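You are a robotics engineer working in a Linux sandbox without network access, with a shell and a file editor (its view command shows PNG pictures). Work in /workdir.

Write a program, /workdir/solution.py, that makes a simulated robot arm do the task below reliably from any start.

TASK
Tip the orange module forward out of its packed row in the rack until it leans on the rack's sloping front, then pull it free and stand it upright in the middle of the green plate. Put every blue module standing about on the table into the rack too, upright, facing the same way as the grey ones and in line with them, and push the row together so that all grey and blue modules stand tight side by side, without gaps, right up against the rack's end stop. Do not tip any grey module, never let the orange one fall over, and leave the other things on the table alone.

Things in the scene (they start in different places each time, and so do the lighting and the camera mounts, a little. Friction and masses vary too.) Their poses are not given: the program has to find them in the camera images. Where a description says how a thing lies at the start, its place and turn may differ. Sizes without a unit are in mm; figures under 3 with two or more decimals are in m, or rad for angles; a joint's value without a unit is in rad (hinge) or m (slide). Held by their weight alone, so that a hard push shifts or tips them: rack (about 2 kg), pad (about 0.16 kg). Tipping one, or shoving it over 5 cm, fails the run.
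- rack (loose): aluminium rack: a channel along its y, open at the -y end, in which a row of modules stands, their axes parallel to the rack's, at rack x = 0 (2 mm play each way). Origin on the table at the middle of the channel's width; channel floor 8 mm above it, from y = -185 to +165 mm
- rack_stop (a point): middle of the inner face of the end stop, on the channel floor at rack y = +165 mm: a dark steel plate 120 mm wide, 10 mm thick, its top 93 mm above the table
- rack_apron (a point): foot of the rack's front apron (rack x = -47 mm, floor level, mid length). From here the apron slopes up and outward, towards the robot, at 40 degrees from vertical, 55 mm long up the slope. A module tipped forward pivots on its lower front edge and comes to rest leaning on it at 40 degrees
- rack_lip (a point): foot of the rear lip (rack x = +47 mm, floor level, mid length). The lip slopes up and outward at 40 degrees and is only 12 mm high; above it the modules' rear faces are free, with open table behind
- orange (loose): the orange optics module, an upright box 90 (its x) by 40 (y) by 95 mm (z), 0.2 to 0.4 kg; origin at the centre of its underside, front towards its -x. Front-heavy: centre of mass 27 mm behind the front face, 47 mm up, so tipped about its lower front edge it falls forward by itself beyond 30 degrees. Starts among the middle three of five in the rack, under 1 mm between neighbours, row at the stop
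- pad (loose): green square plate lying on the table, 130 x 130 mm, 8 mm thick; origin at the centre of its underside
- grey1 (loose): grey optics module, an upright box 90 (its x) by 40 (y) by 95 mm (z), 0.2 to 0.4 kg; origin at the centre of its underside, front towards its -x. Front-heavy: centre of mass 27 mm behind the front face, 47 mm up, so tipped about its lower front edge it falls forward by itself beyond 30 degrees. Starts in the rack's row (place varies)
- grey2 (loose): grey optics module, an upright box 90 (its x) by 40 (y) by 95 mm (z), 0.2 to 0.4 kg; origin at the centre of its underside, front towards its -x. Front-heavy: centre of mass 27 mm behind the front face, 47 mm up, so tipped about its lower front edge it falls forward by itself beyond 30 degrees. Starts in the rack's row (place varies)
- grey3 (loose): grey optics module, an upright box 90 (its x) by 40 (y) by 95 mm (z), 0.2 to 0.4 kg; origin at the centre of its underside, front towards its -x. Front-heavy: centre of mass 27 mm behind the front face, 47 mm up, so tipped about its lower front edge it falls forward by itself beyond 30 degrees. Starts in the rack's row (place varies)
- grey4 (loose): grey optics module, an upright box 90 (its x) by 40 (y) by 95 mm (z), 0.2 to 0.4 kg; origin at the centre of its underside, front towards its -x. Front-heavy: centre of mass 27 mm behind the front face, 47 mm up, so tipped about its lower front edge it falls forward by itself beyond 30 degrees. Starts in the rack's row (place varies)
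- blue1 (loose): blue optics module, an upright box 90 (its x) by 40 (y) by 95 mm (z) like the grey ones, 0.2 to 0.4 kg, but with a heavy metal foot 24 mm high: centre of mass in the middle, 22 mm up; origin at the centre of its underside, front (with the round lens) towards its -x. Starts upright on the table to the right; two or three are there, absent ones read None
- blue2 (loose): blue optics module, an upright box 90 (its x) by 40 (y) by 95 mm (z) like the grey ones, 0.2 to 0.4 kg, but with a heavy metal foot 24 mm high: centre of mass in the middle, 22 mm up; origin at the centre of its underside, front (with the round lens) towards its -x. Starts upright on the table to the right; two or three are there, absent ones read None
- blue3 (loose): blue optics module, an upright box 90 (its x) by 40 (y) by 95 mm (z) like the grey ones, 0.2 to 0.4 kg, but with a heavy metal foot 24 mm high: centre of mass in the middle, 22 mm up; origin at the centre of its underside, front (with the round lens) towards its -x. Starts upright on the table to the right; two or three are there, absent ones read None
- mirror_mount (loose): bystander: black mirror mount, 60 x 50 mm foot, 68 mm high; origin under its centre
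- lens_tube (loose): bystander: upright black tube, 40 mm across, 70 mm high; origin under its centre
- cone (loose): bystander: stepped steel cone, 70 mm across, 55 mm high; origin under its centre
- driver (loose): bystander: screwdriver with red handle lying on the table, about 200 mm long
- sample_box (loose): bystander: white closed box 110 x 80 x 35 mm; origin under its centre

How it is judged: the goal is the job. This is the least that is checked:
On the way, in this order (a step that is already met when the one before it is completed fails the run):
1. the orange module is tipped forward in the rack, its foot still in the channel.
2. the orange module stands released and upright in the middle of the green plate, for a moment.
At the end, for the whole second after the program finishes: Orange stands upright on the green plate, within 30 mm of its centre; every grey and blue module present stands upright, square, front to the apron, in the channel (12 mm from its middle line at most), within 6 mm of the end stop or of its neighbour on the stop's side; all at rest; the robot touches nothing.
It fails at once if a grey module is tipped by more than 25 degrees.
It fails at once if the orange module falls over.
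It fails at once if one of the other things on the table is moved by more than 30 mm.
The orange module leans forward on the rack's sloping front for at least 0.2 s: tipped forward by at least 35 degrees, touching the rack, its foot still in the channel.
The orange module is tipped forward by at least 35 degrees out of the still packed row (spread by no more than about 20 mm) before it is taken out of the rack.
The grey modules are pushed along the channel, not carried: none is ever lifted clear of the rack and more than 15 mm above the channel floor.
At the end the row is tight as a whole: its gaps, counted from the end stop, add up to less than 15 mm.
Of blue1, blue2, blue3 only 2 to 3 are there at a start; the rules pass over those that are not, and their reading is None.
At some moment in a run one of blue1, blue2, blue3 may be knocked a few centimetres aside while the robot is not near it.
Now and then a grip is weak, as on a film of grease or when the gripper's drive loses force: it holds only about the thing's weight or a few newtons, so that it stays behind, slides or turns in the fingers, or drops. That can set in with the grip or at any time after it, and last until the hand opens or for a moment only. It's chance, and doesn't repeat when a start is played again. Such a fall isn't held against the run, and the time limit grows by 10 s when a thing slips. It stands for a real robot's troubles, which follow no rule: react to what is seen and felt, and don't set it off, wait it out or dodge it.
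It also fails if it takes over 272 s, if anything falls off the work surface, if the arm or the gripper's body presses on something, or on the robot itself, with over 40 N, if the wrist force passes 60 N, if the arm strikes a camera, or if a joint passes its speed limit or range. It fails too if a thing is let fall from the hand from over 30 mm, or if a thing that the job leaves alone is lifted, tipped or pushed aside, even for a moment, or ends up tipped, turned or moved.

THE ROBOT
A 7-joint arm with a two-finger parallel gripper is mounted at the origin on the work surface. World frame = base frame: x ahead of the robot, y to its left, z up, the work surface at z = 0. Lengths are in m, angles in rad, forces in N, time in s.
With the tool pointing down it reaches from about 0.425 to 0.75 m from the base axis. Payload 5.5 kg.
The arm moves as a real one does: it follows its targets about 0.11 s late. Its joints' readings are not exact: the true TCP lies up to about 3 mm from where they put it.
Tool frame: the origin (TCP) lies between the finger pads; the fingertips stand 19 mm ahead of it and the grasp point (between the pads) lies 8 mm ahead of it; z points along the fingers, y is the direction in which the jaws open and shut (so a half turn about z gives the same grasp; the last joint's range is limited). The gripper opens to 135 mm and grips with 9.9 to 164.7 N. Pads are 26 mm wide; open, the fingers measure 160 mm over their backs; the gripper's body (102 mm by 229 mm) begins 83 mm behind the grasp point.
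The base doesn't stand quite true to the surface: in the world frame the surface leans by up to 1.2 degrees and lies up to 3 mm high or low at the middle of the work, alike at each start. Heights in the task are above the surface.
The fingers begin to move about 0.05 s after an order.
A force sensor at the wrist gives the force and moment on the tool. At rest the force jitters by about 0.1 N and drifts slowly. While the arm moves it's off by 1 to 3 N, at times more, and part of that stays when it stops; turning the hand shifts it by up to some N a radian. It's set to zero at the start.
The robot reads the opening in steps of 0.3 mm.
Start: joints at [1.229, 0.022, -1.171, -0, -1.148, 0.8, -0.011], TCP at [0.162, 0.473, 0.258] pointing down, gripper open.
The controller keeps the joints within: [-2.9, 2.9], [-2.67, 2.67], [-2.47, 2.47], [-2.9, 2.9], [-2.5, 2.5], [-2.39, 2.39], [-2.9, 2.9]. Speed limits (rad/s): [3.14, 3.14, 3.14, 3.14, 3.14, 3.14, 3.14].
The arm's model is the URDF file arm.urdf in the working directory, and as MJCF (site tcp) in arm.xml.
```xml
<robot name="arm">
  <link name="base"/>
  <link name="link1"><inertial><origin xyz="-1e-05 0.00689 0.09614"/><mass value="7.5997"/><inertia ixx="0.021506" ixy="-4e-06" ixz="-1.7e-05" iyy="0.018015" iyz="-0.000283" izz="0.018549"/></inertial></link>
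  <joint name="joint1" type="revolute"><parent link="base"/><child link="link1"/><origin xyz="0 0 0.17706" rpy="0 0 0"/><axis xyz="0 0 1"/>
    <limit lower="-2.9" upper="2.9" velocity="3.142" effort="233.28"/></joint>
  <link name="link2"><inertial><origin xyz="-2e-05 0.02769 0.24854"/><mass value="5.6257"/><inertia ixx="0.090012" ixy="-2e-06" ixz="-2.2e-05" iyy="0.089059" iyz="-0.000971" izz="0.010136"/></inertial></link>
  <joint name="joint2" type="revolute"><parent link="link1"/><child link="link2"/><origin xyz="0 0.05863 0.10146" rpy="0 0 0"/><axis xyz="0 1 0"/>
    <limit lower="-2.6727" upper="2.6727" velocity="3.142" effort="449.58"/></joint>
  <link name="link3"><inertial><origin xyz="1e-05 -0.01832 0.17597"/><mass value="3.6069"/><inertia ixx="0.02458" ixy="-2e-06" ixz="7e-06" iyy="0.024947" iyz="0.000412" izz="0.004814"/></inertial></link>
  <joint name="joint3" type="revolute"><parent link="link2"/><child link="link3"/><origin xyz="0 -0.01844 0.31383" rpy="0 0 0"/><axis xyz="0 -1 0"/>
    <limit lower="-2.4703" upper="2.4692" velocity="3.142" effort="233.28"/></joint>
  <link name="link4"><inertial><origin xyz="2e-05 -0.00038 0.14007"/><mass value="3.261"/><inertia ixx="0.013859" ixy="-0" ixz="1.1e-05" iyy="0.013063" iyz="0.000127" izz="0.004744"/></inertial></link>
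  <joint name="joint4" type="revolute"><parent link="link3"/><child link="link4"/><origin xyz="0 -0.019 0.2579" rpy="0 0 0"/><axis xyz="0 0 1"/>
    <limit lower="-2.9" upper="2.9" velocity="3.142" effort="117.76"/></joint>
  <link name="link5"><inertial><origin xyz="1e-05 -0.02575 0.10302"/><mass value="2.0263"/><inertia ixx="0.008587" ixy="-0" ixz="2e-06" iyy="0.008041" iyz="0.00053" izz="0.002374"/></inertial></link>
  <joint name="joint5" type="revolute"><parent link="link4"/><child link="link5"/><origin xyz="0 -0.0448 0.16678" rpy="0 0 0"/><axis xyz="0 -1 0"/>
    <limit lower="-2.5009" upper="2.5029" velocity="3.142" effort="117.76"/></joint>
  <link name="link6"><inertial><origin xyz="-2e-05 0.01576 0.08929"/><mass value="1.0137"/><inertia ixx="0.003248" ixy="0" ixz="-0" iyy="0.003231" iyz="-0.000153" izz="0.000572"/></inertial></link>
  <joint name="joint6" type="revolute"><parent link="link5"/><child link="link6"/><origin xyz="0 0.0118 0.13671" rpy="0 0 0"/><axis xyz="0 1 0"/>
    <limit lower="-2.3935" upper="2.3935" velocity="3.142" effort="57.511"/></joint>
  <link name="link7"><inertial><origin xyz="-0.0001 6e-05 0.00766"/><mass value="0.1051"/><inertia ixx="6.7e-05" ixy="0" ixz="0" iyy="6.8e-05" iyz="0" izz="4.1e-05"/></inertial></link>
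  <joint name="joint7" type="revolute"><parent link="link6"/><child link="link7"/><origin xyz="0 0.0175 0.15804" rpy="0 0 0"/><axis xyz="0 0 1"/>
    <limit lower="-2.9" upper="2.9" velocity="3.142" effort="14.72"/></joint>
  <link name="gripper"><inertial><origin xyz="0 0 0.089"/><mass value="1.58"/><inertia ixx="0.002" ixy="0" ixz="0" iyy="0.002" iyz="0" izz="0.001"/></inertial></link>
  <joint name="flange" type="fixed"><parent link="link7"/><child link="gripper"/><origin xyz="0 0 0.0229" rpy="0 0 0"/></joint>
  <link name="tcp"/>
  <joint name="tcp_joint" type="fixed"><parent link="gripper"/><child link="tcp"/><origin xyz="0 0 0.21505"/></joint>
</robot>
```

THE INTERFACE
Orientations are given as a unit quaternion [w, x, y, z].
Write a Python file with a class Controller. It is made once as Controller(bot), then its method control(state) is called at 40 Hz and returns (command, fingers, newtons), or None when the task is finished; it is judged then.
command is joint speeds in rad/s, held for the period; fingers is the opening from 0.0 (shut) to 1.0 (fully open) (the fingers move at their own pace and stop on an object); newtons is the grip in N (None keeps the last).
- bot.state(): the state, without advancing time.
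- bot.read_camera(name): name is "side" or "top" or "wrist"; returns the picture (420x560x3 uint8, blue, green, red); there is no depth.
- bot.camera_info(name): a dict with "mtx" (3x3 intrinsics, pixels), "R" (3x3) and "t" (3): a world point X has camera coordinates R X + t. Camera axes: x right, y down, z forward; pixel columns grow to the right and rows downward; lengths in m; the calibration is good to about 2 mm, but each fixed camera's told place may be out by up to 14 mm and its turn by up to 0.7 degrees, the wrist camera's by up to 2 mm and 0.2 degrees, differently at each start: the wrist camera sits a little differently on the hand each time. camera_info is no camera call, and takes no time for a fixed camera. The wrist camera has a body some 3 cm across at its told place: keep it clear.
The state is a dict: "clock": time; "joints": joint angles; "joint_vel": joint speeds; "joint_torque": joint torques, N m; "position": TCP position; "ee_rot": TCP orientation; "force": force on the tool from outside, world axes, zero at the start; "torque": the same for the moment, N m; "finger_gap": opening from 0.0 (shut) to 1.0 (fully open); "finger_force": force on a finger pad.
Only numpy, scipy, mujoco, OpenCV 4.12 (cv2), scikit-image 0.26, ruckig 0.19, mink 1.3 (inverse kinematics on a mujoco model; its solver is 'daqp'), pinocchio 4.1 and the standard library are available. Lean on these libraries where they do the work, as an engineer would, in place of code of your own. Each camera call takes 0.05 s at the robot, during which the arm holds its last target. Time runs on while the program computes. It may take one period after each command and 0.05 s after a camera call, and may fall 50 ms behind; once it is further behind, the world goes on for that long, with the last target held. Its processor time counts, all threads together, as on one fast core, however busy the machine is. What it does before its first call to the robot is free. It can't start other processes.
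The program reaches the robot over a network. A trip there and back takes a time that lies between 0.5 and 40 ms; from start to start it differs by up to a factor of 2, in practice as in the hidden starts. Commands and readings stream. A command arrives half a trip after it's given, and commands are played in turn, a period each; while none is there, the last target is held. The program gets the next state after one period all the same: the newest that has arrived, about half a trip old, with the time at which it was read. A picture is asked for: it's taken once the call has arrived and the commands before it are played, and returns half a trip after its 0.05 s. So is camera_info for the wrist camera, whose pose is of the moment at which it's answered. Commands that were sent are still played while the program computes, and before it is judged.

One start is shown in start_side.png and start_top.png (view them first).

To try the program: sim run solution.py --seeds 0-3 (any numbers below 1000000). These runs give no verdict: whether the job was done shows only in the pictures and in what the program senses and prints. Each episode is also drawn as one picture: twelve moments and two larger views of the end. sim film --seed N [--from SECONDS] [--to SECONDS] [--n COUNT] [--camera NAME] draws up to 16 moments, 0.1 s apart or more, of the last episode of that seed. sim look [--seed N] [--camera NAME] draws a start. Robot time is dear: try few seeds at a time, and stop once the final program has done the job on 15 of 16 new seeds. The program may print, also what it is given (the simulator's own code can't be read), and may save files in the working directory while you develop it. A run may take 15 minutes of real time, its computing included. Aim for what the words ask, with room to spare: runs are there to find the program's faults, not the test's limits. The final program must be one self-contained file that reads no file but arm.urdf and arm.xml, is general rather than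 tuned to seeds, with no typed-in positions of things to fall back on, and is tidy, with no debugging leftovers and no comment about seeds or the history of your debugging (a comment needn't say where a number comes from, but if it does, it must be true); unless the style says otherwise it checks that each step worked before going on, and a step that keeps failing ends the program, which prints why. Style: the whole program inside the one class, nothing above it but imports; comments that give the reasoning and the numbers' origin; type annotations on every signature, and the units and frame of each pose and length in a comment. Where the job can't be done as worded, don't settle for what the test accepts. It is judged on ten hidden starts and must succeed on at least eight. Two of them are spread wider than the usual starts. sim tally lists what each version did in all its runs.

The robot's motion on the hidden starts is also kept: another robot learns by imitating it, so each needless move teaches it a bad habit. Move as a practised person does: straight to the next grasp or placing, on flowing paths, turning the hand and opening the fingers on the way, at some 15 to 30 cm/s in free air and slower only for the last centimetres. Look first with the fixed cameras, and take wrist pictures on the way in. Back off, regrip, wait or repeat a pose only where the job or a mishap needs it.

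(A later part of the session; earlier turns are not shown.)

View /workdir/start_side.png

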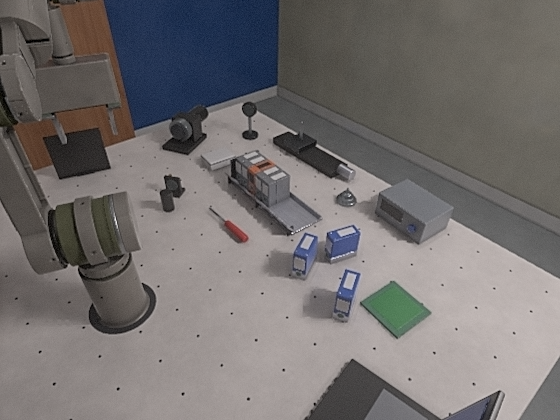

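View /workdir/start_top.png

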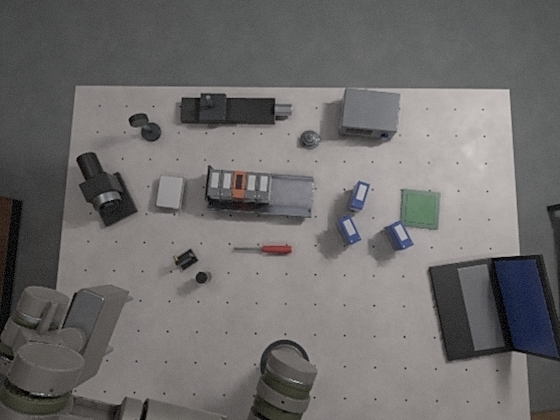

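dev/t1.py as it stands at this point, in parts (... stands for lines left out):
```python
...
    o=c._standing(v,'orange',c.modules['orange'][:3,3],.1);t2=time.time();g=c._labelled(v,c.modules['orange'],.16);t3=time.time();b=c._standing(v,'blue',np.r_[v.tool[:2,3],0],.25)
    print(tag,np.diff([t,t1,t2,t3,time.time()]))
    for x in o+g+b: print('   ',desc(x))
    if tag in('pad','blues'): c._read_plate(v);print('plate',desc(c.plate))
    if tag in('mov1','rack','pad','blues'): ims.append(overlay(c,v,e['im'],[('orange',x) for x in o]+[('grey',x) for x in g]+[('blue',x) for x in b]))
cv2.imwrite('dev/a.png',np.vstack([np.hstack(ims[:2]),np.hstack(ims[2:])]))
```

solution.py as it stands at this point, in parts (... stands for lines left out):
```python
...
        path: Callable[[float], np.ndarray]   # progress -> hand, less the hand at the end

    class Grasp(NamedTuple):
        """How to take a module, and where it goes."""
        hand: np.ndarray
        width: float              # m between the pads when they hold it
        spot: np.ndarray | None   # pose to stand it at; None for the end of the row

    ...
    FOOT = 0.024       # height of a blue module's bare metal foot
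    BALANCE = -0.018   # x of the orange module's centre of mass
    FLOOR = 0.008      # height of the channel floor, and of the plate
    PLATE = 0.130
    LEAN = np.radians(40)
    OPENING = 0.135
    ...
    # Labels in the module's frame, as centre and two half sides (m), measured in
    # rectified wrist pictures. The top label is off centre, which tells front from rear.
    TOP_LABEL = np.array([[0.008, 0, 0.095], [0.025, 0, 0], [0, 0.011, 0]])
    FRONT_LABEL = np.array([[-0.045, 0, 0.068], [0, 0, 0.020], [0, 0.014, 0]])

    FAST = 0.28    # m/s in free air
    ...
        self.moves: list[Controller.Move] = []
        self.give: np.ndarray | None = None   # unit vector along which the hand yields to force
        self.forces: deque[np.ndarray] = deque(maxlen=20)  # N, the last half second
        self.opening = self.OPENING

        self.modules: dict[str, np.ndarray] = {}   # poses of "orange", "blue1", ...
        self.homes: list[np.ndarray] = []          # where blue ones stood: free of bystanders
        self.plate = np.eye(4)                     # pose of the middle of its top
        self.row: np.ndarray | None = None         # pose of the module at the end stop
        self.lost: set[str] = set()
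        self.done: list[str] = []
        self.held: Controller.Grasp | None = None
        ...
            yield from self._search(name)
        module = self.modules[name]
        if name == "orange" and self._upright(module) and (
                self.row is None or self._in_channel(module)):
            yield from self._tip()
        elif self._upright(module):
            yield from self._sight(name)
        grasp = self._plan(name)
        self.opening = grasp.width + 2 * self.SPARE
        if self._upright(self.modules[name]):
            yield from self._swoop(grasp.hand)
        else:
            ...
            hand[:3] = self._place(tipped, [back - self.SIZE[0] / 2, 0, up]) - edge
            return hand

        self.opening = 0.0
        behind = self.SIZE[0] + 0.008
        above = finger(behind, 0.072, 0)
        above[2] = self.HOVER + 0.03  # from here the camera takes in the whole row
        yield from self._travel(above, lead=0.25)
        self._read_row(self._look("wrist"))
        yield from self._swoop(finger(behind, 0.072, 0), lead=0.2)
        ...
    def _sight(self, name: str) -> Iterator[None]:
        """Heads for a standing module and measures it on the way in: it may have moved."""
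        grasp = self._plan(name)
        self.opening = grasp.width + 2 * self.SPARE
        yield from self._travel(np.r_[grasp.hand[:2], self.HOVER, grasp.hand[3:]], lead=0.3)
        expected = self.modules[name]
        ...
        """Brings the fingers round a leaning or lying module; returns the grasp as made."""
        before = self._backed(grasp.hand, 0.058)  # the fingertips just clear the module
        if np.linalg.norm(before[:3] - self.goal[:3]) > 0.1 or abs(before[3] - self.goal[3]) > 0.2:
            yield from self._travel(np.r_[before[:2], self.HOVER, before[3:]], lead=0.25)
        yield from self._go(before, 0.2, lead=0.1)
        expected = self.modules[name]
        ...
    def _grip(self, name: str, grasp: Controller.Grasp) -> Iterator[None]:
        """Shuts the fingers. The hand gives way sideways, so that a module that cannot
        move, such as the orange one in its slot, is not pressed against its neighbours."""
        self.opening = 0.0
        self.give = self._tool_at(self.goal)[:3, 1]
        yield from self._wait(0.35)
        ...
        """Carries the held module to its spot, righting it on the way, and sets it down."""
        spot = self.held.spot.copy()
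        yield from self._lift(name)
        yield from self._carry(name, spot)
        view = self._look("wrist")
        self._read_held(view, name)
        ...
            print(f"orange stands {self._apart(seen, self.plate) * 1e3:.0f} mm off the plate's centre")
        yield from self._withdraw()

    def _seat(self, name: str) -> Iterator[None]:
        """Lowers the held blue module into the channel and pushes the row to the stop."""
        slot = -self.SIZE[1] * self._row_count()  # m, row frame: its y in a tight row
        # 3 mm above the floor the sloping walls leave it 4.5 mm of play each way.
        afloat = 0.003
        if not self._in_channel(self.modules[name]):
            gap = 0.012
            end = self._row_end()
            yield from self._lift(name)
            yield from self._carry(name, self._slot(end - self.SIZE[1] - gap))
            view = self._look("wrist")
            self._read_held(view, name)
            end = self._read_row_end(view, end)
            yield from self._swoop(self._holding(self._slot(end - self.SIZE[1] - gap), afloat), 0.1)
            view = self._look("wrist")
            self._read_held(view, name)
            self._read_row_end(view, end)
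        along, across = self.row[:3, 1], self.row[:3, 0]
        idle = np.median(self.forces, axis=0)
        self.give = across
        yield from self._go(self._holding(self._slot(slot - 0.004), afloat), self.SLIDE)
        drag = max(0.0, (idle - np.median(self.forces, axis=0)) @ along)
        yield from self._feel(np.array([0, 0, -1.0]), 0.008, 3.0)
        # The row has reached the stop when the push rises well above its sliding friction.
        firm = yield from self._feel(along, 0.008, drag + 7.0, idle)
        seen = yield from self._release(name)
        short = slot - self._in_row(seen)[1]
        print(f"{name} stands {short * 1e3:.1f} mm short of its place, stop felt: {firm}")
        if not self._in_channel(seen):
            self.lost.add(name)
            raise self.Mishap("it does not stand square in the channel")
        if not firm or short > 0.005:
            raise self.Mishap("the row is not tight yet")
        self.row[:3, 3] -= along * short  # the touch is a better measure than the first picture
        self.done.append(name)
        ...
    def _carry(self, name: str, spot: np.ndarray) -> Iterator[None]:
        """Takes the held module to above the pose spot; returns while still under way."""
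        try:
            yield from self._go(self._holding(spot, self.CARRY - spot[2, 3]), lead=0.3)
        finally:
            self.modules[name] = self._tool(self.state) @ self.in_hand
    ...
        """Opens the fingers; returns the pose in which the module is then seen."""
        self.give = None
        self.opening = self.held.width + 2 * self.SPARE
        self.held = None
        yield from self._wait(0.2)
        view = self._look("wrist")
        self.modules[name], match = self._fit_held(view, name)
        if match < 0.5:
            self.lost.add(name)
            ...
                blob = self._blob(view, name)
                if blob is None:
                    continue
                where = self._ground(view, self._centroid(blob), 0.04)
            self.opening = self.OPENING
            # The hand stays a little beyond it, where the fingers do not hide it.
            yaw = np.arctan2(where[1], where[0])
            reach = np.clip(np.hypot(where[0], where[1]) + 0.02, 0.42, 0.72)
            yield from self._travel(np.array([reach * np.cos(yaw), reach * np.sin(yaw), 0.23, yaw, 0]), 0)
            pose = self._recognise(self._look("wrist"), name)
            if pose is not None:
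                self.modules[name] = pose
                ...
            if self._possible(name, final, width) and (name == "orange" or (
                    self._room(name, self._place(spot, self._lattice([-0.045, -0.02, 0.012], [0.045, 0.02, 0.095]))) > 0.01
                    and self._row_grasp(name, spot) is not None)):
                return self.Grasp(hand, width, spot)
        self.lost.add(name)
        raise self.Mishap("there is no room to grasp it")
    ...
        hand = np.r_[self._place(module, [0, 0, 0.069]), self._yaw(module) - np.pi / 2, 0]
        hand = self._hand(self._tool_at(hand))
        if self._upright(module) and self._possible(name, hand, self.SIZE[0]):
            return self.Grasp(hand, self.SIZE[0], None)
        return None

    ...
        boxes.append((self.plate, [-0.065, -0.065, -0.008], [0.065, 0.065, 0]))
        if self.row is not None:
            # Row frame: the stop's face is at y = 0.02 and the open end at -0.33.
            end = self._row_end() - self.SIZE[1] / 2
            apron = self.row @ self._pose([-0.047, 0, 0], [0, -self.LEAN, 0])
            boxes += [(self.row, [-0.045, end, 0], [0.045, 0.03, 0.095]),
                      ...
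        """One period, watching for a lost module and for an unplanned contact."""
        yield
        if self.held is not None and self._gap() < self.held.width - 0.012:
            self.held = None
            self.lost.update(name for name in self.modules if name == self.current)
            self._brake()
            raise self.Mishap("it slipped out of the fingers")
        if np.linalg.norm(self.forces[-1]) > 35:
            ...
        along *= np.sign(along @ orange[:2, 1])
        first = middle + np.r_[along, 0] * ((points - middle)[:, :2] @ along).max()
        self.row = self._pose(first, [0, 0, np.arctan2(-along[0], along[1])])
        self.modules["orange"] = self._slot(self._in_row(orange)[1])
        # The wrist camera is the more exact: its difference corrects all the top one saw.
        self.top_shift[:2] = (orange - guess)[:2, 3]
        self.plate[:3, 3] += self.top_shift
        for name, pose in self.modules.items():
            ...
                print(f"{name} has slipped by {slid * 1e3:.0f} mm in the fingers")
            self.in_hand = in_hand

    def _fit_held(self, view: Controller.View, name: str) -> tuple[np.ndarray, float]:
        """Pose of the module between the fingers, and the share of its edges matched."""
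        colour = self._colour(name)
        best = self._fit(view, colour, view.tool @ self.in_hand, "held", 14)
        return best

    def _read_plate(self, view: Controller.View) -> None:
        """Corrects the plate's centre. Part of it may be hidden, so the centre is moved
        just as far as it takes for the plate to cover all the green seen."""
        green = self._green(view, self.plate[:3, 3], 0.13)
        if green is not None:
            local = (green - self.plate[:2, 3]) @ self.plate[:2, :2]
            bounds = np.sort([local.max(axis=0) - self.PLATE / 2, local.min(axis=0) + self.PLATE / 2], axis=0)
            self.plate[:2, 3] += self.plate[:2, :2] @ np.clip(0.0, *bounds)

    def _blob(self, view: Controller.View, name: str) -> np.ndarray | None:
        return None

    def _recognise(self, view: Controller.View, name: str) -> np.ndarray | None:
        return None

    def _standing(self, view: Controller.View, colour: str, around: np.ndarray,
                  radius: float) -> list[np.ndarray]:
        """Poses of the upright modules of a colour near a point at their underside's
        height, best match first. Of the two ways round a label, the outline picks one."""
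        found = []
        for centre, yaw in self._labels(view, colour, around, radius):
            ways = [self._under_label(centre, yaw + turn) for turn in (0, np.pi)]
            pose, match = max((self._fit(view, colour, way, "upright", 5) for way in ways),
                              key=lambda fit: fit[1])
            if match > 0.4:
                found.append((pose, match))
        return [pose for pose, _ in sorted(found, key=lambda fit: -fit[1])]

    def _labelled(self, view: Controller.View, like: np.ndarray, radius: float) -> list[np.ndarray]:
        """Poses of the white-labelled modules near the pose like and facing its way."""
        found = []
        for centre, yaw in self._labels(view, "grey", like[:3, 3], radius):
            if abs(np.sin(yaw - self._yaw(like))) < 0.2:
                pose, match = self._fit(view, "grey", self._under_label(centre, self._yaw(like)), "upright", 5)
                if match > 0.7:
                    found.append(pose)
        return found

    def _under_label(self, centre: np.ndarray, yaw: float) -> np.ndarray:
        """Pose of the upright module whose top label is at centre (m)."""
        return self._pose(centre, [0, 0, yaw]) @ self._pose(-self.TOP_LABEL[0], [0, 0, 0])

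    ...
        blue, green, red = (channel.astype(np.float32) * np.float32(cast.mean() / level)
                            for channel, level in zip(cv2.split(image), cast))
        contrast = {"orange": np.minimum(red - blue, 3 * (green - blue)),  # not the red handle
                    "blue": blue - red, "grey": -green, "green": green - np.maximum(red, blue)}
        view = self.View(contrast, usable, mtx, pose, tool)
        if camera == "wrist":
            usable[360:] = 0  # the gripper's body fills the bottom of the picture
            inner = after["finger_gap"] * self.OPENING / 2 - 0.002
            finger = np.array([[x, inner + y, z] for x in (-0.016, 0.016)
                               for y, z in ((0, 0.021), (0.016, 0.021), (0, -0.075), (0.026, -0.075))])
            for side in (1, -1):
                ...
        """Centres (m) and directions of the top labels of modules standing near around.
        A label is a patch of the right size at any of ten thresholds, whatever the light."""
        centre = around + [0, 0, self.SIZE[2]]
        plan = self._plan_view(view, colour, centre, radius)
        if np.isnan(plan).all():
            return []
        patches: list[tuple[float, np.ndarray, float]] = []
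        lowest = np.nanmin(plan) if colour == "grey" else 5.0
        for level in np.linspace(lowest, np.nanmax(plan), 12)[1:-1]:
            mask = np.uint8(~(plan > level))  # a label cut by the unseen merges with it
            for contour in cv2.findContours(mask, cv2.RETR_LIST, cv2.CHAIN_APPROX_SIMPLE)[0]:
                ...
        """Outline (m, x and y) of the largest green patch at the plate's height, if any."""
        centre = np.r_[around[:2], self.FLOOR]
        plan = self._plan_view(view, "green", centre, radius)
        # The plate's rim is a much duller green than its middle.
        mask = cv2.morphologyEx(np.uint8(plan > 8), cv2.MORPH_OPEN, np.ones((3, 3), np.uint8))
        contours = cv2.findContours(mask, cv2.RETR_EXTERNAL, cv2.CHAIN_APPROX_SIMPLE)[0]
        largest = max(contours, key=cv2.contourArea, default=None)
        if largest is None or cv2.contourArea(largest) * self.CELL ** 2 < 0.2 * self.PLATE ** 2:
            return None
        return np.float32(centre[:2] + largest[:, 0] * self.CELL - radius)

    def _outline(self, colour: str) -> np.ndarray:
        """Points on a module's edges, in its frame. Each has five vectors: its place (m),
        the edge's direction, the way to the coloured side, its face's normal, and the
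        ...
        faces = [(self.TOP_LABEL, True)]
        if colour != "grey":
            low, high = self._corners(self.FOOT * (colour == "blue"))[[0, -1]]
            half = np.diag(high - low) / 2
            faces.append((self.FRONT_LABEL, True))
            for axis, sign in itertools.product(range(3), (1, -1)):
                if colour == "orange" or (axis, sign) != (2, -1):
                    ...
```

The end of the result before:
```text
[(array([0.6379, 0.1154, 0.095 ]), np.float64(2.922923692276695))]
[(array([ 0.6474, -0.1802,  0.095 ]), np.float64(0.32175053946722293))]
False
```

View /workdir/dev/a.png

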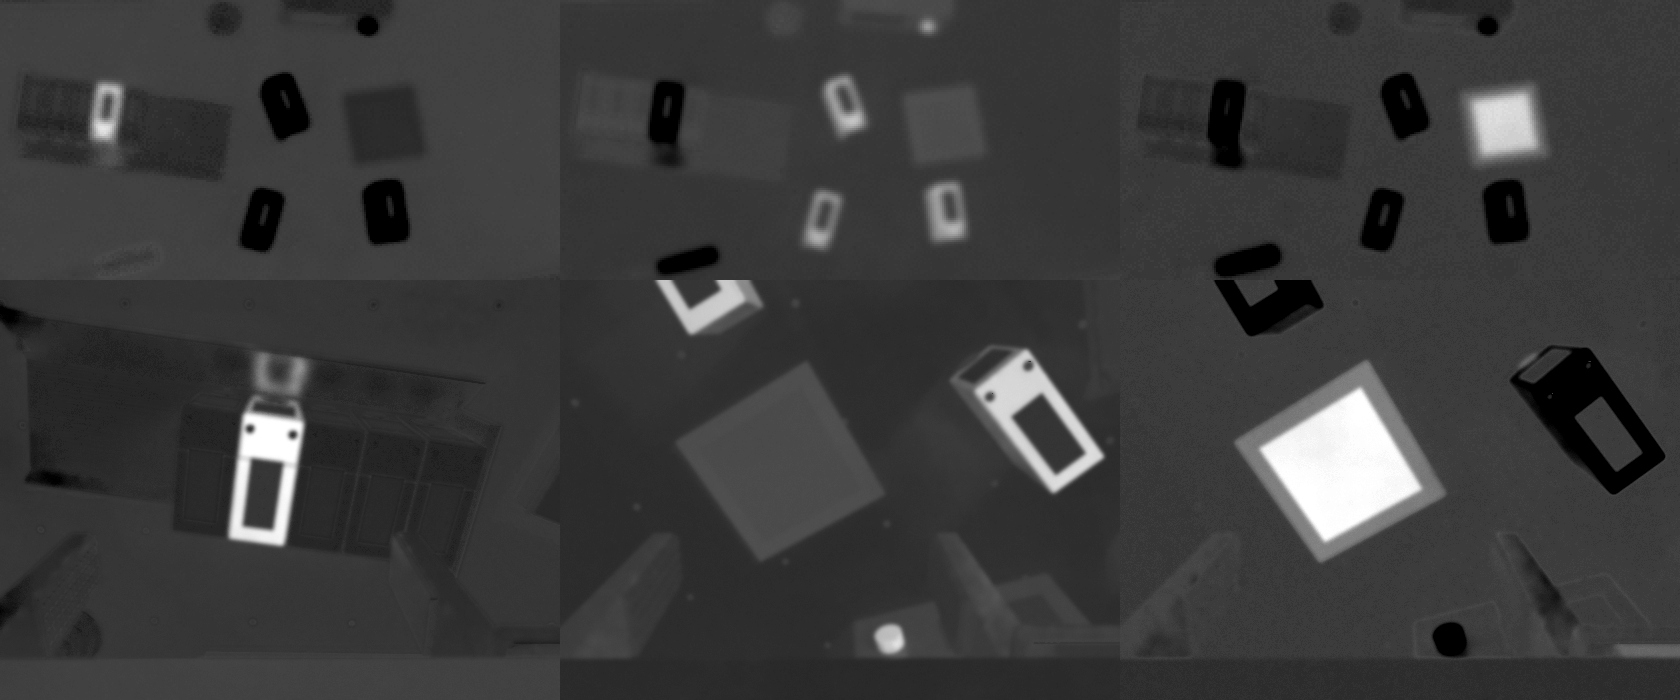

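```bash
cd /workdir; python - <<'E'
s=open('solution.py').read()
def R(a,b):
    global s
    assert s.count(a)==1,(s.count(a),a); s=s.replace(a,b)
R('''"blue": blue - red, "grey": -green, "green": green - np.maximum(red, blue)}''','''"blue": blue - red, "grey": -red, "bright": red,
                    "green": green - np.maximum(red, blue)}''')
R('''        plan = self._plan_view(view, colour, centre, radius)
        if np.isnan''','''        # Brightness is sharper than colour; only the orange module's label is dark.
        plan = self._plan_view(view, "bright" if colour == "orange" else "grey", centre, radius)
        if np.isnan''')
R('''        lowest = np.nanmin(plan) if colour == "grey" else 5.0
        for level in np.linspace(lowest, np.nanmax(plan), 12)[1:-1]:''','''        for level in np.linspace(np.nanmin(plan), np.nanmax(plan), 12)[1:-1]:''')
R('''        # The plate's rim is a much duller green than its middle.
        mask = cv2.morphologyEx(np.uint8(plan > 8), cv2.MORPH_OPEN, np.ones((3, 3), np.uint8))
''','''        mask = np.uint8(plan > 0.62 * np.nanmax(plan, initial=15))  # the rim is a third as green
''')
R('''            half = np.diag(high - low) / 2
''','''            half = np.diag((high - low) / 2 - 0.0004)  # the edges are rounded
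''')
R("PLATE = 0.130","PLATE = 0.100")
open('solution.py','w').write(s)
E
sed -i "s/c._read_plate(v);print('plate',desc(c.plate))/c._read_plate(v);print('plate',desc(c.plate),cv2.minAreaRect(c._green(v,c.plate[:3,3],.13)))/" dev/t1.py; python dev/t1.py
```

View /workdir/dev/a.png

```text
0.2026674747467041 {'orange': array([642.5, 116.7,   6.8, 172.1,   0. ]), 'blue1': array([ 457.8, -344.7,    0.3,    3.9,    0. ]), 'blue2': array([ 446.6, -137.4,    0.2,  -20.1,    0. ]), 'blue3': array([ 648.3, -181.5,   -2.5, -165.6,    0. ]), 'blue4': array([632.8,  74.7,  -1.2, 169.6,   0. ])} [ 621.3 -364.4    8.     8.1    0. ]
mov1 [0.0034 0.0215 0.0113 0.0191]
    [616.7 119.7  11.1  -8.6   0. ]
    [640.6 157.1   8.8 172.1   0. ]
mov2 [0.0101 0.0185 0.0234 0.0163]
    [617.2 119.6  11.5  -8.6   0. ]
    [646.9 197.5   8.  172.1   0. ]
    [640.6 157.    9.  172.    0. ]
    [628.4  77.1  11.1 172.    0. ]
rack [0.0028 0.0197 0.0203 0.014 ]
    [619.5 118.9   9.   -8.4   0. ]
    [641.2 156.8   9.  172.1   0. ]
    [629.2  76.7  10.9 172.    0. ]
rack_low [0.0125 0.0036 0.0288 0.0156]
    [641.1 156.7   9.1 172.    0. ]
    [652.3 237.1   9.6 171.9   0. ]
    [647.  197.2   8.3 172.    0. ]
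    [629.2  76.7  10.8 172.    0. ]
rack_end [0.0025 0.0168 0.0043 0.0071]
    [620.9 118.9   8.3  -7.9   0. ]
blue90 [0.0029 0.0009 0.0011 0.0221]
    [ 440.6 -132.4   -1.7  -16.7    0. ]
blue-90 [0.0028 0.0009 0.0024 0.0233]
    [ 441.1 -137.5   -1.4  -16.7    0. ]
pad [0.0027 0.0009 0.0011 0.022 ]
    [ 637.1 -178.9   -1.8   18.7    0. ]
plate [ 620.1 -362.9    8.     8.1    0. ] ((0.6196365356445312, -0.36230218410491943), (0.100312240421772, 0.10044444352388382), 7.594666004180908)
blues [0.0061 0.0009 0.0019 0.0404]
    [ 456.5 -342.4   -1.8    5.7    0. ]
    [ 444.  -134.    -1.7  -16.4    0. ]
plate [ 619.8 -360.9    8.     8.1    0. ] ((0.6192428469657898, -0.3594936728477478), (0.10110525041818619, 0.09647950530052185), 7.594630241394043)
```

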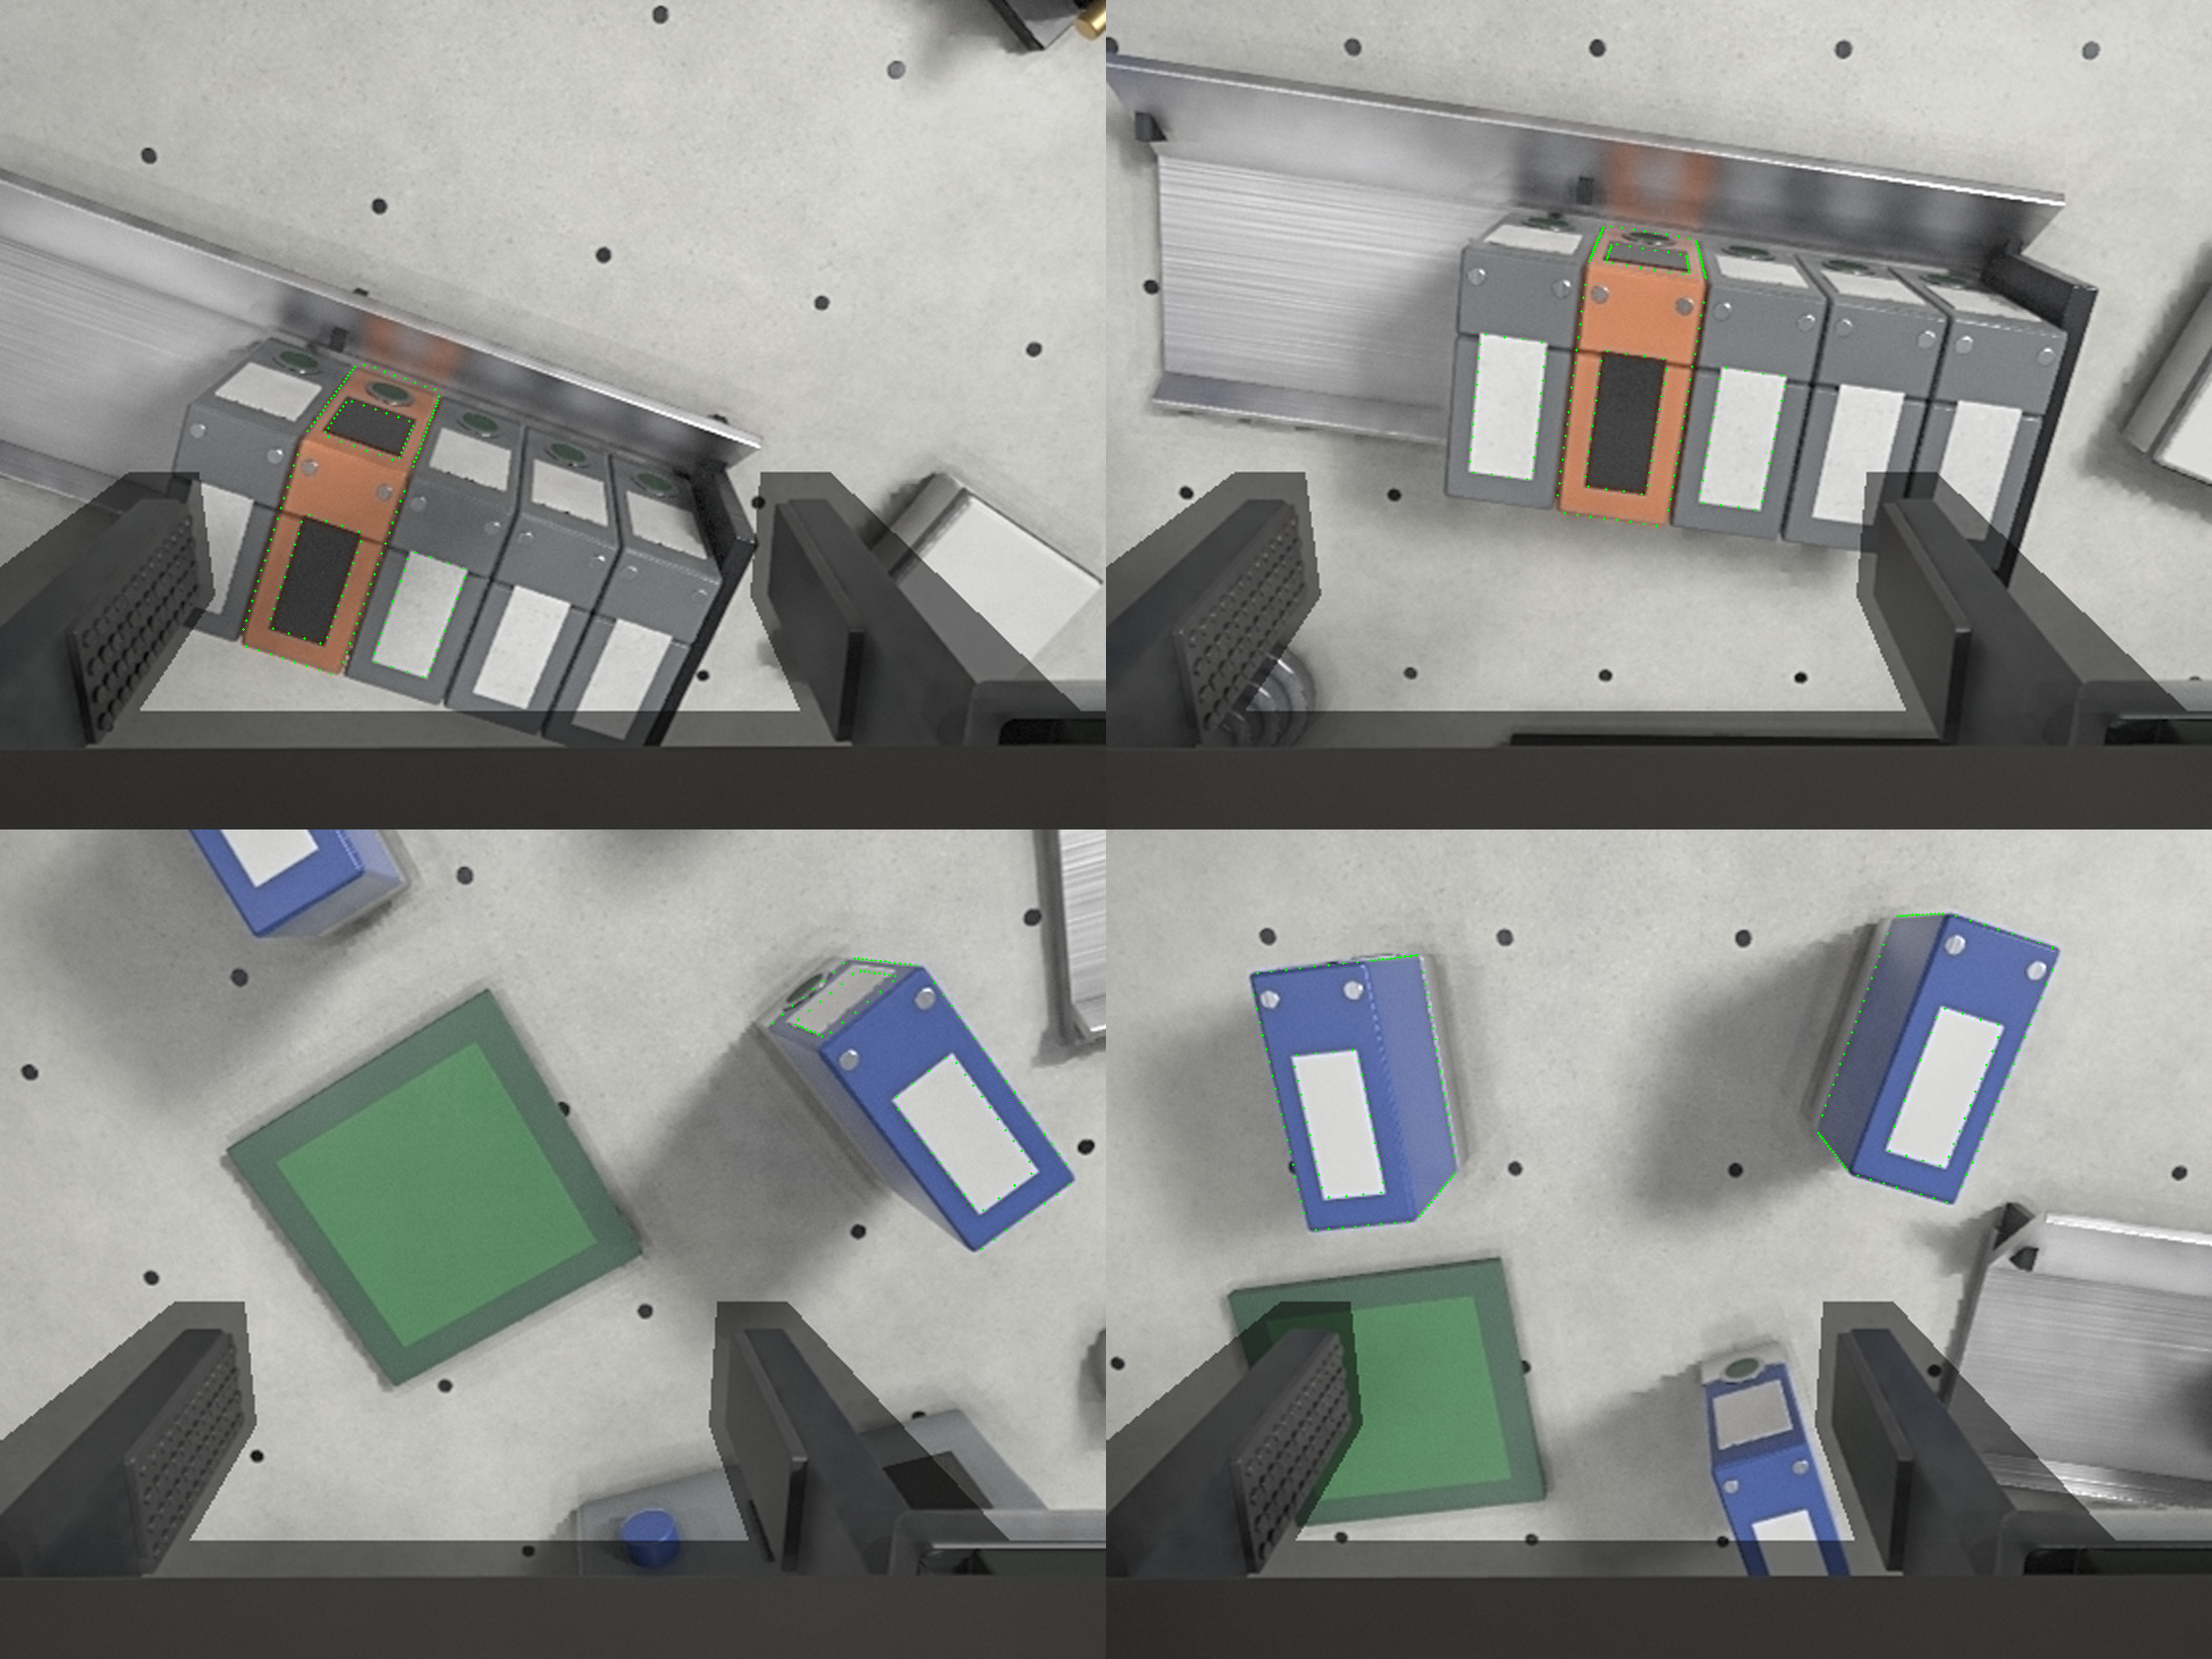

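```bash
cd /workdir; cat > dev/ed.py <<'E'
class Ed:
    def __init__(s): s.s=open('/workdir/solution.py').read()
    def R(s,a,b):
        assert s.s.count(a)==1,(s.s.count(a),a); s.s=s.s.replace(a,b)
    def F(s,name,new):
        import re
        i=s.s.index(f'    def {name}(');m=re.search(r'\n\n    (def |# ---|@)',s.s[i:]);j=i+m.start() if m else len(s.s)-1
        s.s=s.s[:i]+new.strip('\n')+s.s[j:] if new.strip() else s.s[:i]+s.s[j+2:]
    def save(s): open('/workdir/solution.py','w').write(s.s)
E
cat > dev/e1.py <<'E'
from ed import Ed
e=Ed();R=e.R;F=e.F
R("[0, 0, 0.020], [0, 0.014, 0]]","[0, 0, 0.020], [0, 0.015, 0]]")
R("for x in (-0.016, 0.016)","for x in (-0.015, 0.015)")
R('''        """How to take a module, and where it goes."""
''','''        """How to take a module, and where it goes."""
        name: str
''')
R("self.Grasp(hand, width, spot)","self.Grasp(name, hand, width, spot)")
R("self.Grasp(hand, self.SIZE[0], None)","self.Grasp(name, hand, self.SIZE[0], None)")
R('''        self.lost: set''','''        self.end = 0.0                             # m, row frame: y of the row's last module
        self.lost: set''')
F('_brake','')
F('_row_end','')
R("end = self._row_end() - self.SIZE[1] / 2","end = self.end - self.SIZE[1] / 2")
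R('''            self.held = None
            self.lost.update(name for name in self.modules if name == self.current)
            self._brake()
''','''            self.modules[self.held.name] = self._tool(self.state) @ self.in_hand
            self.lost.add(self.held.name)
            self.goal, self.moves, self.held = self._commanded(), [], None
''')
F('_carry','')
R("yield from self._carry(name, spot)","yield from self._go(self._holding(spot, self.CARRY - spot[2, 3]), lead=0.3)")
F('_seat','''
    def _seat(self, name: str) -> Iterator[None]:
        """Lowers the held blue module into the channel and pushes the row to the stop."""
        behind = self.SIZE[1] + 0.012  # it comes down 12 mm clear of the row
        afloat = 0.003  # at this height the sloping walls leave 4.5 mm of play each way
        if not self._in_channel(self._tool_at(self.goal) @ self.in_hand):
            yield from self._lift(name)
            above = self._holding(self._slot(self.end - behind), self.CARRY - self.FLOOR)
            yield from self._go(above, lead=0.3)
            end = self._read_row_end(self._look("wrist"), name)
            yield from self._swoop(self._holding(self._slot(end - behind), afloat), 0.1)
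            self._read_row_end(self._look("wrist"), name)
        slot = -self.SIZE[1] * self._row_count()  # m, row frame: its y in a tight row
        along, self.give = self.row[:3, 1], self.row[:3, 0]
        idle = np.median(self.forces, axis=0)
        yield from self._go(self._holding(self._slot(slot - 0.004), afloat), self.SLIDE)
        drag = max(0.0, (idle - np.median(self.forces, axis=0)) @ along)
        yield from self._feel(np.array([0, 0, -1.0]), 0.008, 3.0)
        # The row has reached the stop when the push rises well above its sliding friction.
        firm = yield from self._feel(along, 0.009, drag + 7.0, idle)
        seen = yield from self._release(name)
        short = slot - self._in_row(seen)[1]
        print(f"{name} stands {short * 1e3:.1f} mm short of its place, stop felt: {firm}")
        if not self._in_channel(seen):
            self.lost.add(name)
            raise self.Mishap("it does not stand square in the channel")
        if not firm or short > 0.005:
            raise self.Mishap("the row is not tight yet")
        self.row[:3, 3] -= along * short  # the touch is a better measure than the first picture
        self.end = slot
        self.done.append(name)
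        yield from self._withdraw()
''')
F('_read_row_end','''
    def _read_row_end(self, view: Controller.View, name: str) -> float:
        """Measures the held module and the row; returns y (m, row frame) of the row's
        last module. The row frame is moved onto the modules seen: as the same camera
        measures both, its errors then cancel."""
        self._read_held(view, name)
        held = view.tool @ self.in_hand
        seen = [self._in_row(pose) for pose in self._labelled(view, self._slot(self.end), 0.13)
                if np.linalg.norm(pose[:3, 3] - held[:3, 3]) > 0.03]
        seen = np.array([point for point in seen if abs(point[0]) < 0.008 and abs(point[2]) < 0.008])
        if len(seen) == 0:
            return self.end
        shift = np.median(seen, axis=0)
        moved = seen[:, 1].min() - self.end
        shift[1] = moved if abs(moved) < 0.006 else 0.0  # more than that is no camera error
        self.row[:3, 3] += self.row[:3, :3] @ shift
        return self.end + min(moved - shift[1], 0.0)
''')
R('''        self.modules["orange"] = self._slot(self._in_row(orange)[1])
''','''        self.modules["orange"] = self._slot(self._in_row(orange)[1])
        self.end = min(self._in_row(pose)[1] for pose in greys)
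''')
R('''                self.row is None or self._in_channel(module)):''','''                self.row is None or (self._in_channel(module) and self._in_row(module)[1] > self.end)):''')
F('_travel','''
    def _travel(self, hand: np.ndarray, opening: float, lead: float) -> Iterator[None]:
        """To a hand above the scene; the fingers move to opening (m) once they are clear."""
        if self.goal[2] < 0.15:
            yield from self._withdraw()
        yield from self._go(hand, lead=np.inf)
        while self.moves and self._tool(self.state)[2, 3] < 0.13:
            yield from self._tick()
        self.opening = opening
        yield from self._until(lead)
''')
R('''        self.opening = 0.0
        behind =''','''        behind =''')
R("self._travel(above, lead=0.25)","self._travel(above, 0.0, lead=0.25)")
R('''        self.opening = grasp.width + 2 * self.SPARE
        yield from self._travel(np.r_[grasp.hand[:2], self.HOVER, grasp.hand[3:]], lead=0.3)''','''        above = np.r_[grasp.hand[:2], self.HOVER, grasp.hand[3:]]
        yield from self._travel(above, grasp.width + 2 * self.SPARE, lead=0.3)''')
R("self._travel(np.r_[before[:2], self.HOVER, before[3:]], lead=0.25)","self._travel(np.r_[before[:2], self.HOVER, before[3:]], self.opening, lead=0.25)")
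R('''            self.opening = self.OPENING
            # The hand stays''','''            # The hand stays''')
R('''            yield from self._travel(np.array([reach * np.cos(yaw), reach * np.sin(yaw), 0.23, yaw, 0]), 0)
''','''            above = np.array([reach * np.cos(yaw), reach * np.sin(yaw), 0.23, yaw, 0])
            yield from self._travel(above, self.OPENING, lead=0.0)
''')
R('''                where = self._ground(view, self._centroid(blob), 0.04)''','''                where = self._under(view, blob, 0.04)''')
F('_standing','''
    def _standing(self, view: Controller.View, colour: str, around: np.ndarray,
                  radius: float) -> list[np.ndarray]:
        """Poses of the upright modules of a colour near a point at their underside's
        height, best match first. Of the two ways round a label, the right one has the
        outline in place and its colour ahead of the label."""
        def shade(pose: np.ndarray, points: list[list[float]]) -> float:
            pixels = self._project(view, self._place(pose, np.c_[points, [self.SIZE[2]] * len(points)]))
            return cv2.remap(view.contrast[colour], np.float32([pixels]), None, cv2.INTER_LINEAR).mean()

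        found = []
        for centre, yaw in self._labels(view, colour, around, radius):
            ways = [self._under_label(centre, yaw + turn) for turn in (0, np.pi)]
            rim = shade(ways[0], [[x, y] for x in (-0.01, 0.008, 0.026) for y in (-0.015, 0.015)])
            if rim > self.COLOURED:
                fits = [self._fit(view, colour, way, "upright", 5) for way in ways]
                scores = [match + shade(way, [[-0.04, 0], [-0.035, 0]]) / rim
                          for way, (_, match) in zip(ways, fits)]
                found.append(fits[np.argmax(scores)])
        return [pose for pose, match in sorted(found, key=lambda fit: -fit[1]) if match > 0.3]
''')
R("    TRIES = 7 ","    COLOURED = 25  # grey levels of colour contrast; the grey modules stay under 20\n    TRIES = 7 ")
F('_fit_held','''
    def _fit_held(self, view: Controller.View, name: str) -> tuple[np.ndarray, float]:
        """Pose of the module between the fingers, and the share of its edges matched.
        If it is not where it was, tries the ways it can slide and turn between flat pads."""
        colour = self._colour(name)
        fits = [self._fit(view, colour, view.tool @ self.in_hand, "held", 12)]
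        if fits[0][1] < 0.7:
            mask = self._mask(view, name)
            guesses = [view.tool @ self._pose([x, 0, z], [0, turn, 0]) @ self.in_hand
                       for x, z, turn in itertools.product(np.linspace(-0.024, 0.024, 5),
                                                           np.linspace(-0.012, 0.036, 5),
                                                           np.radians(np.linspace(-48, 48, 9)))]
            guesses.sort(key=lambda pose: -self._overlap(mask, self._draw(view, colour, pose)))
            fits += [self._fit(view, colour, pose, "held", 16) for pose in guesses[:4]]
        return max(fits, key=lambda fit: fit[1])
''')
F('_blob','''
    def _blob(self, view: Controller.View, name: str) -> np.ndarray | None:
        """Mask of the module-sized patch of its colour nearest to where it was lost."""
        mask = self._mask(view, name)
        joined = cv2.morphologyEx(mask, cv2.MORPH_CLOSE, np.ones((5, 5), np.uint8))
        count, index, stats, _ = cv2.connectedComponentsWithStats(joined)
        blobs = []
        for k in np.flatnonzero(stats[1:count, cv2.CC_STAT_AREA] > 60) + 1:
            blob = np.uint8(index == k)
            place = self._under(view, blob, 0.04)
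            pixel = np.linalg.norm(place - view.camera[:3, 3]) / view.mtx[0, 0]  # m
            # Between half its smallest face and a little more than its widest outline.
            if 0.0014 < blob.sum() * pixel ** 2 < 0.016 and np.linalg.norm(place) < 0.9:
                blobs.append((np.linalg.norm(place[:2] - self.modules[name][:2, 3]), blob & mask))
        return min(blobs, key=lambda blob: blob[0])[1] if blobs else None
''')
F('_recognise','''
    def _recognise(self, view: Controller.View, name: str) -> np.ndarray | None:
        """Pose of a module that may stand, lie or lean in any direction: every such way
        is drawn over its patch of colour, and the likeliest are fitted to its edges."""
        blob = self._blob(view, name)
        if blob is None:
            return None
        colour, middle = self._colour(name), self._pose([0, 0, -self.SIZE[2] / 2], [0, 0, 0])
        rests = [np.zeros(3)] + [np.radians(angle) * axis for angle in (-90, -45, 45, 90)
                                 for axis in np.eye(3)[:2]]
        guesses = []
        for rest, yaw in itertools.product(rests, np.radians(np.arange(0, 360, 15))):
            pose = self._pose([0, 0, 0], [0, 0, yaw]) @ self._pose([0, 0, 0], rest) @ middle
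            height = -self._place(pose, self._corners(0.0))[:, 2].min()
            target = self._under(view, blob, height)
            pose[:3, 3] += target
            drawn = self._draw(view, colour, pose)
            if drawn.any():
                pose[:3, 3] += target - self._under(view, drawn, height)
                guesses.append((self._overlap(blob, self._draw(view, colour, pose)), pose))
        best, best_score = None, 1.3  # overlap and edge match, 1 each when perfect
        for _, guess in sorted(guesses, key=lambda guess: -guess[0])[:16]:
            pose, match = self._fit(view, colour, guess, "free", 14)
            score = match + self._overlap(blob, self._draw(view, colour, pose))
            if score > best_score and self._place(pose, self._corners(0.0))[:, 2].min() > -0.01:
                best, best_score = pose, score
        return best
''')
R('''    def _outline(self''','''    def _mask(self, view: Controller.View, name: str) -> np.ndarray:
        """Pixels of a module's colour, less those of the others known to have it."""
        colour = self._colour(name)
        contrast = view.contrast[colour]
        mask = np.uint8(contrast > max(self.COLOURED, 0.3 * contrast.max())) & view.usable
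        for other, pose in self.modules.items():
            if other != name and self._colour(other) == colour:
                outline = self._project(view, self._place(pose, self._corners(0.0) * [1.08, 1.18, 1.03]))
                cv2.fillConvexPoly(mask, cv2.convexHull(np.int32(outline)), 0)
        return mask

    def _draw(self, view: Controller.View, colour: str, pose: np.ndarray) -> np.ndarray:
        """The pixels that a module at a pose would colour."""
        def fill(points: np.ndarray, value: int) -> None:
            outline = np.int32(np.round(self._project(view, self._place(pose, points))))
            cv2.fillConvexPoly(drawn, cv2.convexHull(outline), value)

        drawn = np.zeros_like(view.usable)
        eye = self._place(np.linalg.inv(pose), view.camera[:3, 3])
        foot = self.FOOT * (colour == "blue")
        fill(self._corners(foot), 1)
        if colour == "blue" and eye[2] < foot:
            fill(self._corners(0.0) * [1, 1, foot / self.SIZE[2]], 0)
        for (centre, u, v), shown in ((self.TOP_LABEL, eye[2] > self.SIZE[2]),
                                      (self.FRONT_LABEL, eye[0] < -self.SIZE[0] / 2)):
            if shown:
                fill(centre + np.array([u + v, u - v, -u - v, v - u]), 0)
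        return drawn & view.usable

    @staticmethod
    def _overlap(one: np.ndarray, other: np.ndarray) -> float:
        """Intersection over union of two masks."""
        return cv2.countNonZero(one & other) / max(cv2.countNonZero(one | other), 1)

    @staticmethod
    def _under(view: Controller.View, mask: np.ndarray, height: float) -> np.ndarray:
        """The point (m) at a height that is seen at the middle of a mask."""
        middle = np.r_[cv2.findNonZero(mask)[::3, 0].mean(axis=0), 1]
        ray = view.camera[:3, :3] @ np.linalg.solve(view.mtx, middle)
        return view.camera[:3, 3] + ray * (height - view.camera[2, 3]) / ray[2]

    def _outline(self''')
e.save()
E
python dev/e1.py; python dev/t1.py | head -12
cat > dev/tail.py <<'E'

import pickle as _pk, time as _tm, os as _os
_Base=Controller
class Controller(_Base):
    def __init__(s,bot):
        s._f=open(f'/workdir/data/run_{_tm.time_ns()}.pkl','wb'); s._n=0
        class B:
            def state(_): x=bot.state(); s._sts.append(x); return x
            def camera_info(_,n): x=bot.camera_info(n); s._w(('info',n,x)); return x
            def read_camera(_,n): s._im=bot.read_camera(n); return s._im
        s._sts=[]
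        super().__init__(B()); s._w(('init',s.state))
    def _w(s,x): _pk.dump(x,s._f); s._f.flush()
    def _look(s,n):
        import sys
        v=super()._look(n)
        s._w(('pic',n,s._im,s._sts[-2],s._sts[-1],sys._getframe(1).f_code.co_name,dict(modules={k:p.copy() for k,p in s.modules.items()},row=None if s.row is None else s.row.copy(),in_hand=s.in_hand.copy(),held=None if s.held is None else s.held.name,plate=s.plate.copy(),end=s.end,top_shift=s.top_shift.copy()))); return v
    def _fit(s,v,c,p,f,r):
        o=super()._fit(v,c,p,f,r); s._w(('fit',c,f,o)); return o
    def control(s,st):
        t=_tm.process_time(); r=super().control(st); r=s._inject(r)
        g=s.job;names=[]
        while g is not None and getattr(g,'gi_frame',None): names.append(g.gi_code.co_name); g=g.gi_yieldfrom
        s._w(('tick',st,s._commanded(),'/'.join(names[1:]),_tm.process_time()-t,s.opening)); return r
    def _inject(s,r): return r
E
cat > dev/run.sh <<'E'
#!/bin/bash
cd /workdir; cat solution.py dev/tail.py $2 > dev/logged.py; sim run dev/logged.py --seeds $1; ls -t data/run_* | head -4
E
chmod +x dev/run.sh; dev/run.sh 0
```

```text
0.19731640815734863 {'orange': array([630. , 116.6,   7.2,  -3.1,   0. ]), 'blue1': array([ 457.8, -344.7,    0.3,    3.9,    0. ]), 'blue2': array([ 446.6, -137.4,    0.2,  -20.1,    0. ]), 'blue3': array([ 640.8, -183.1,   -0.6,   17.7,    0. ])} [ 621.3 -364.4    8.     8.1    0. ]
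mov1 [0.0037 0.0257 0.0227 0.01  ]
    [617.8 119.4   9.7  -8.5   0. ]
    [631.  199.6   7.9  -7.9   0. ]
    [624.7 159.3   8.9  -7.9   0. ]
mov2 [0.0195 0.0233 0.0342 0.0137]
    [617.8 119.5  10.7  -8.6   0. ]
    [631.  199.7   8.1  -7.9   0. ]
    [624.8 159.2   9.1  -8.    0. ]
    [612.5  79.4  11.2  -8.    0. ]
rack [0.0032 0.0268 0.0252 0.0115]
    [619.6 118.8   8.5  -8.4   0. ]
seed 0: ran (12.18 s, 0.71 s of it while the program computed)
  peaks (forces smoothed over 0.04 s; joint_speed as a share of its limit): {'wrist_N': 47.0, 'joint_speed': 0.76}
  printed:
    5.7 s, orange: the hand ran into something
    6.9 s, orange: it does not lean or lie as expected
    8.7 s, orange: there is no room to grasp it
    9.4 s, orange: there is no room to grasp it
    9.8 s, orange: there is no room to grasp it
    10.2 s, orange: there is no room to grasp it
    10.5 s, orange: there is no room to grasp it
    Stopped: orange is not in place after 7 attempts.
seed 0 drawn, picture: /workdir/pics/film_4_0.png
1 run
data/run_1799217708502528642.pkl
```

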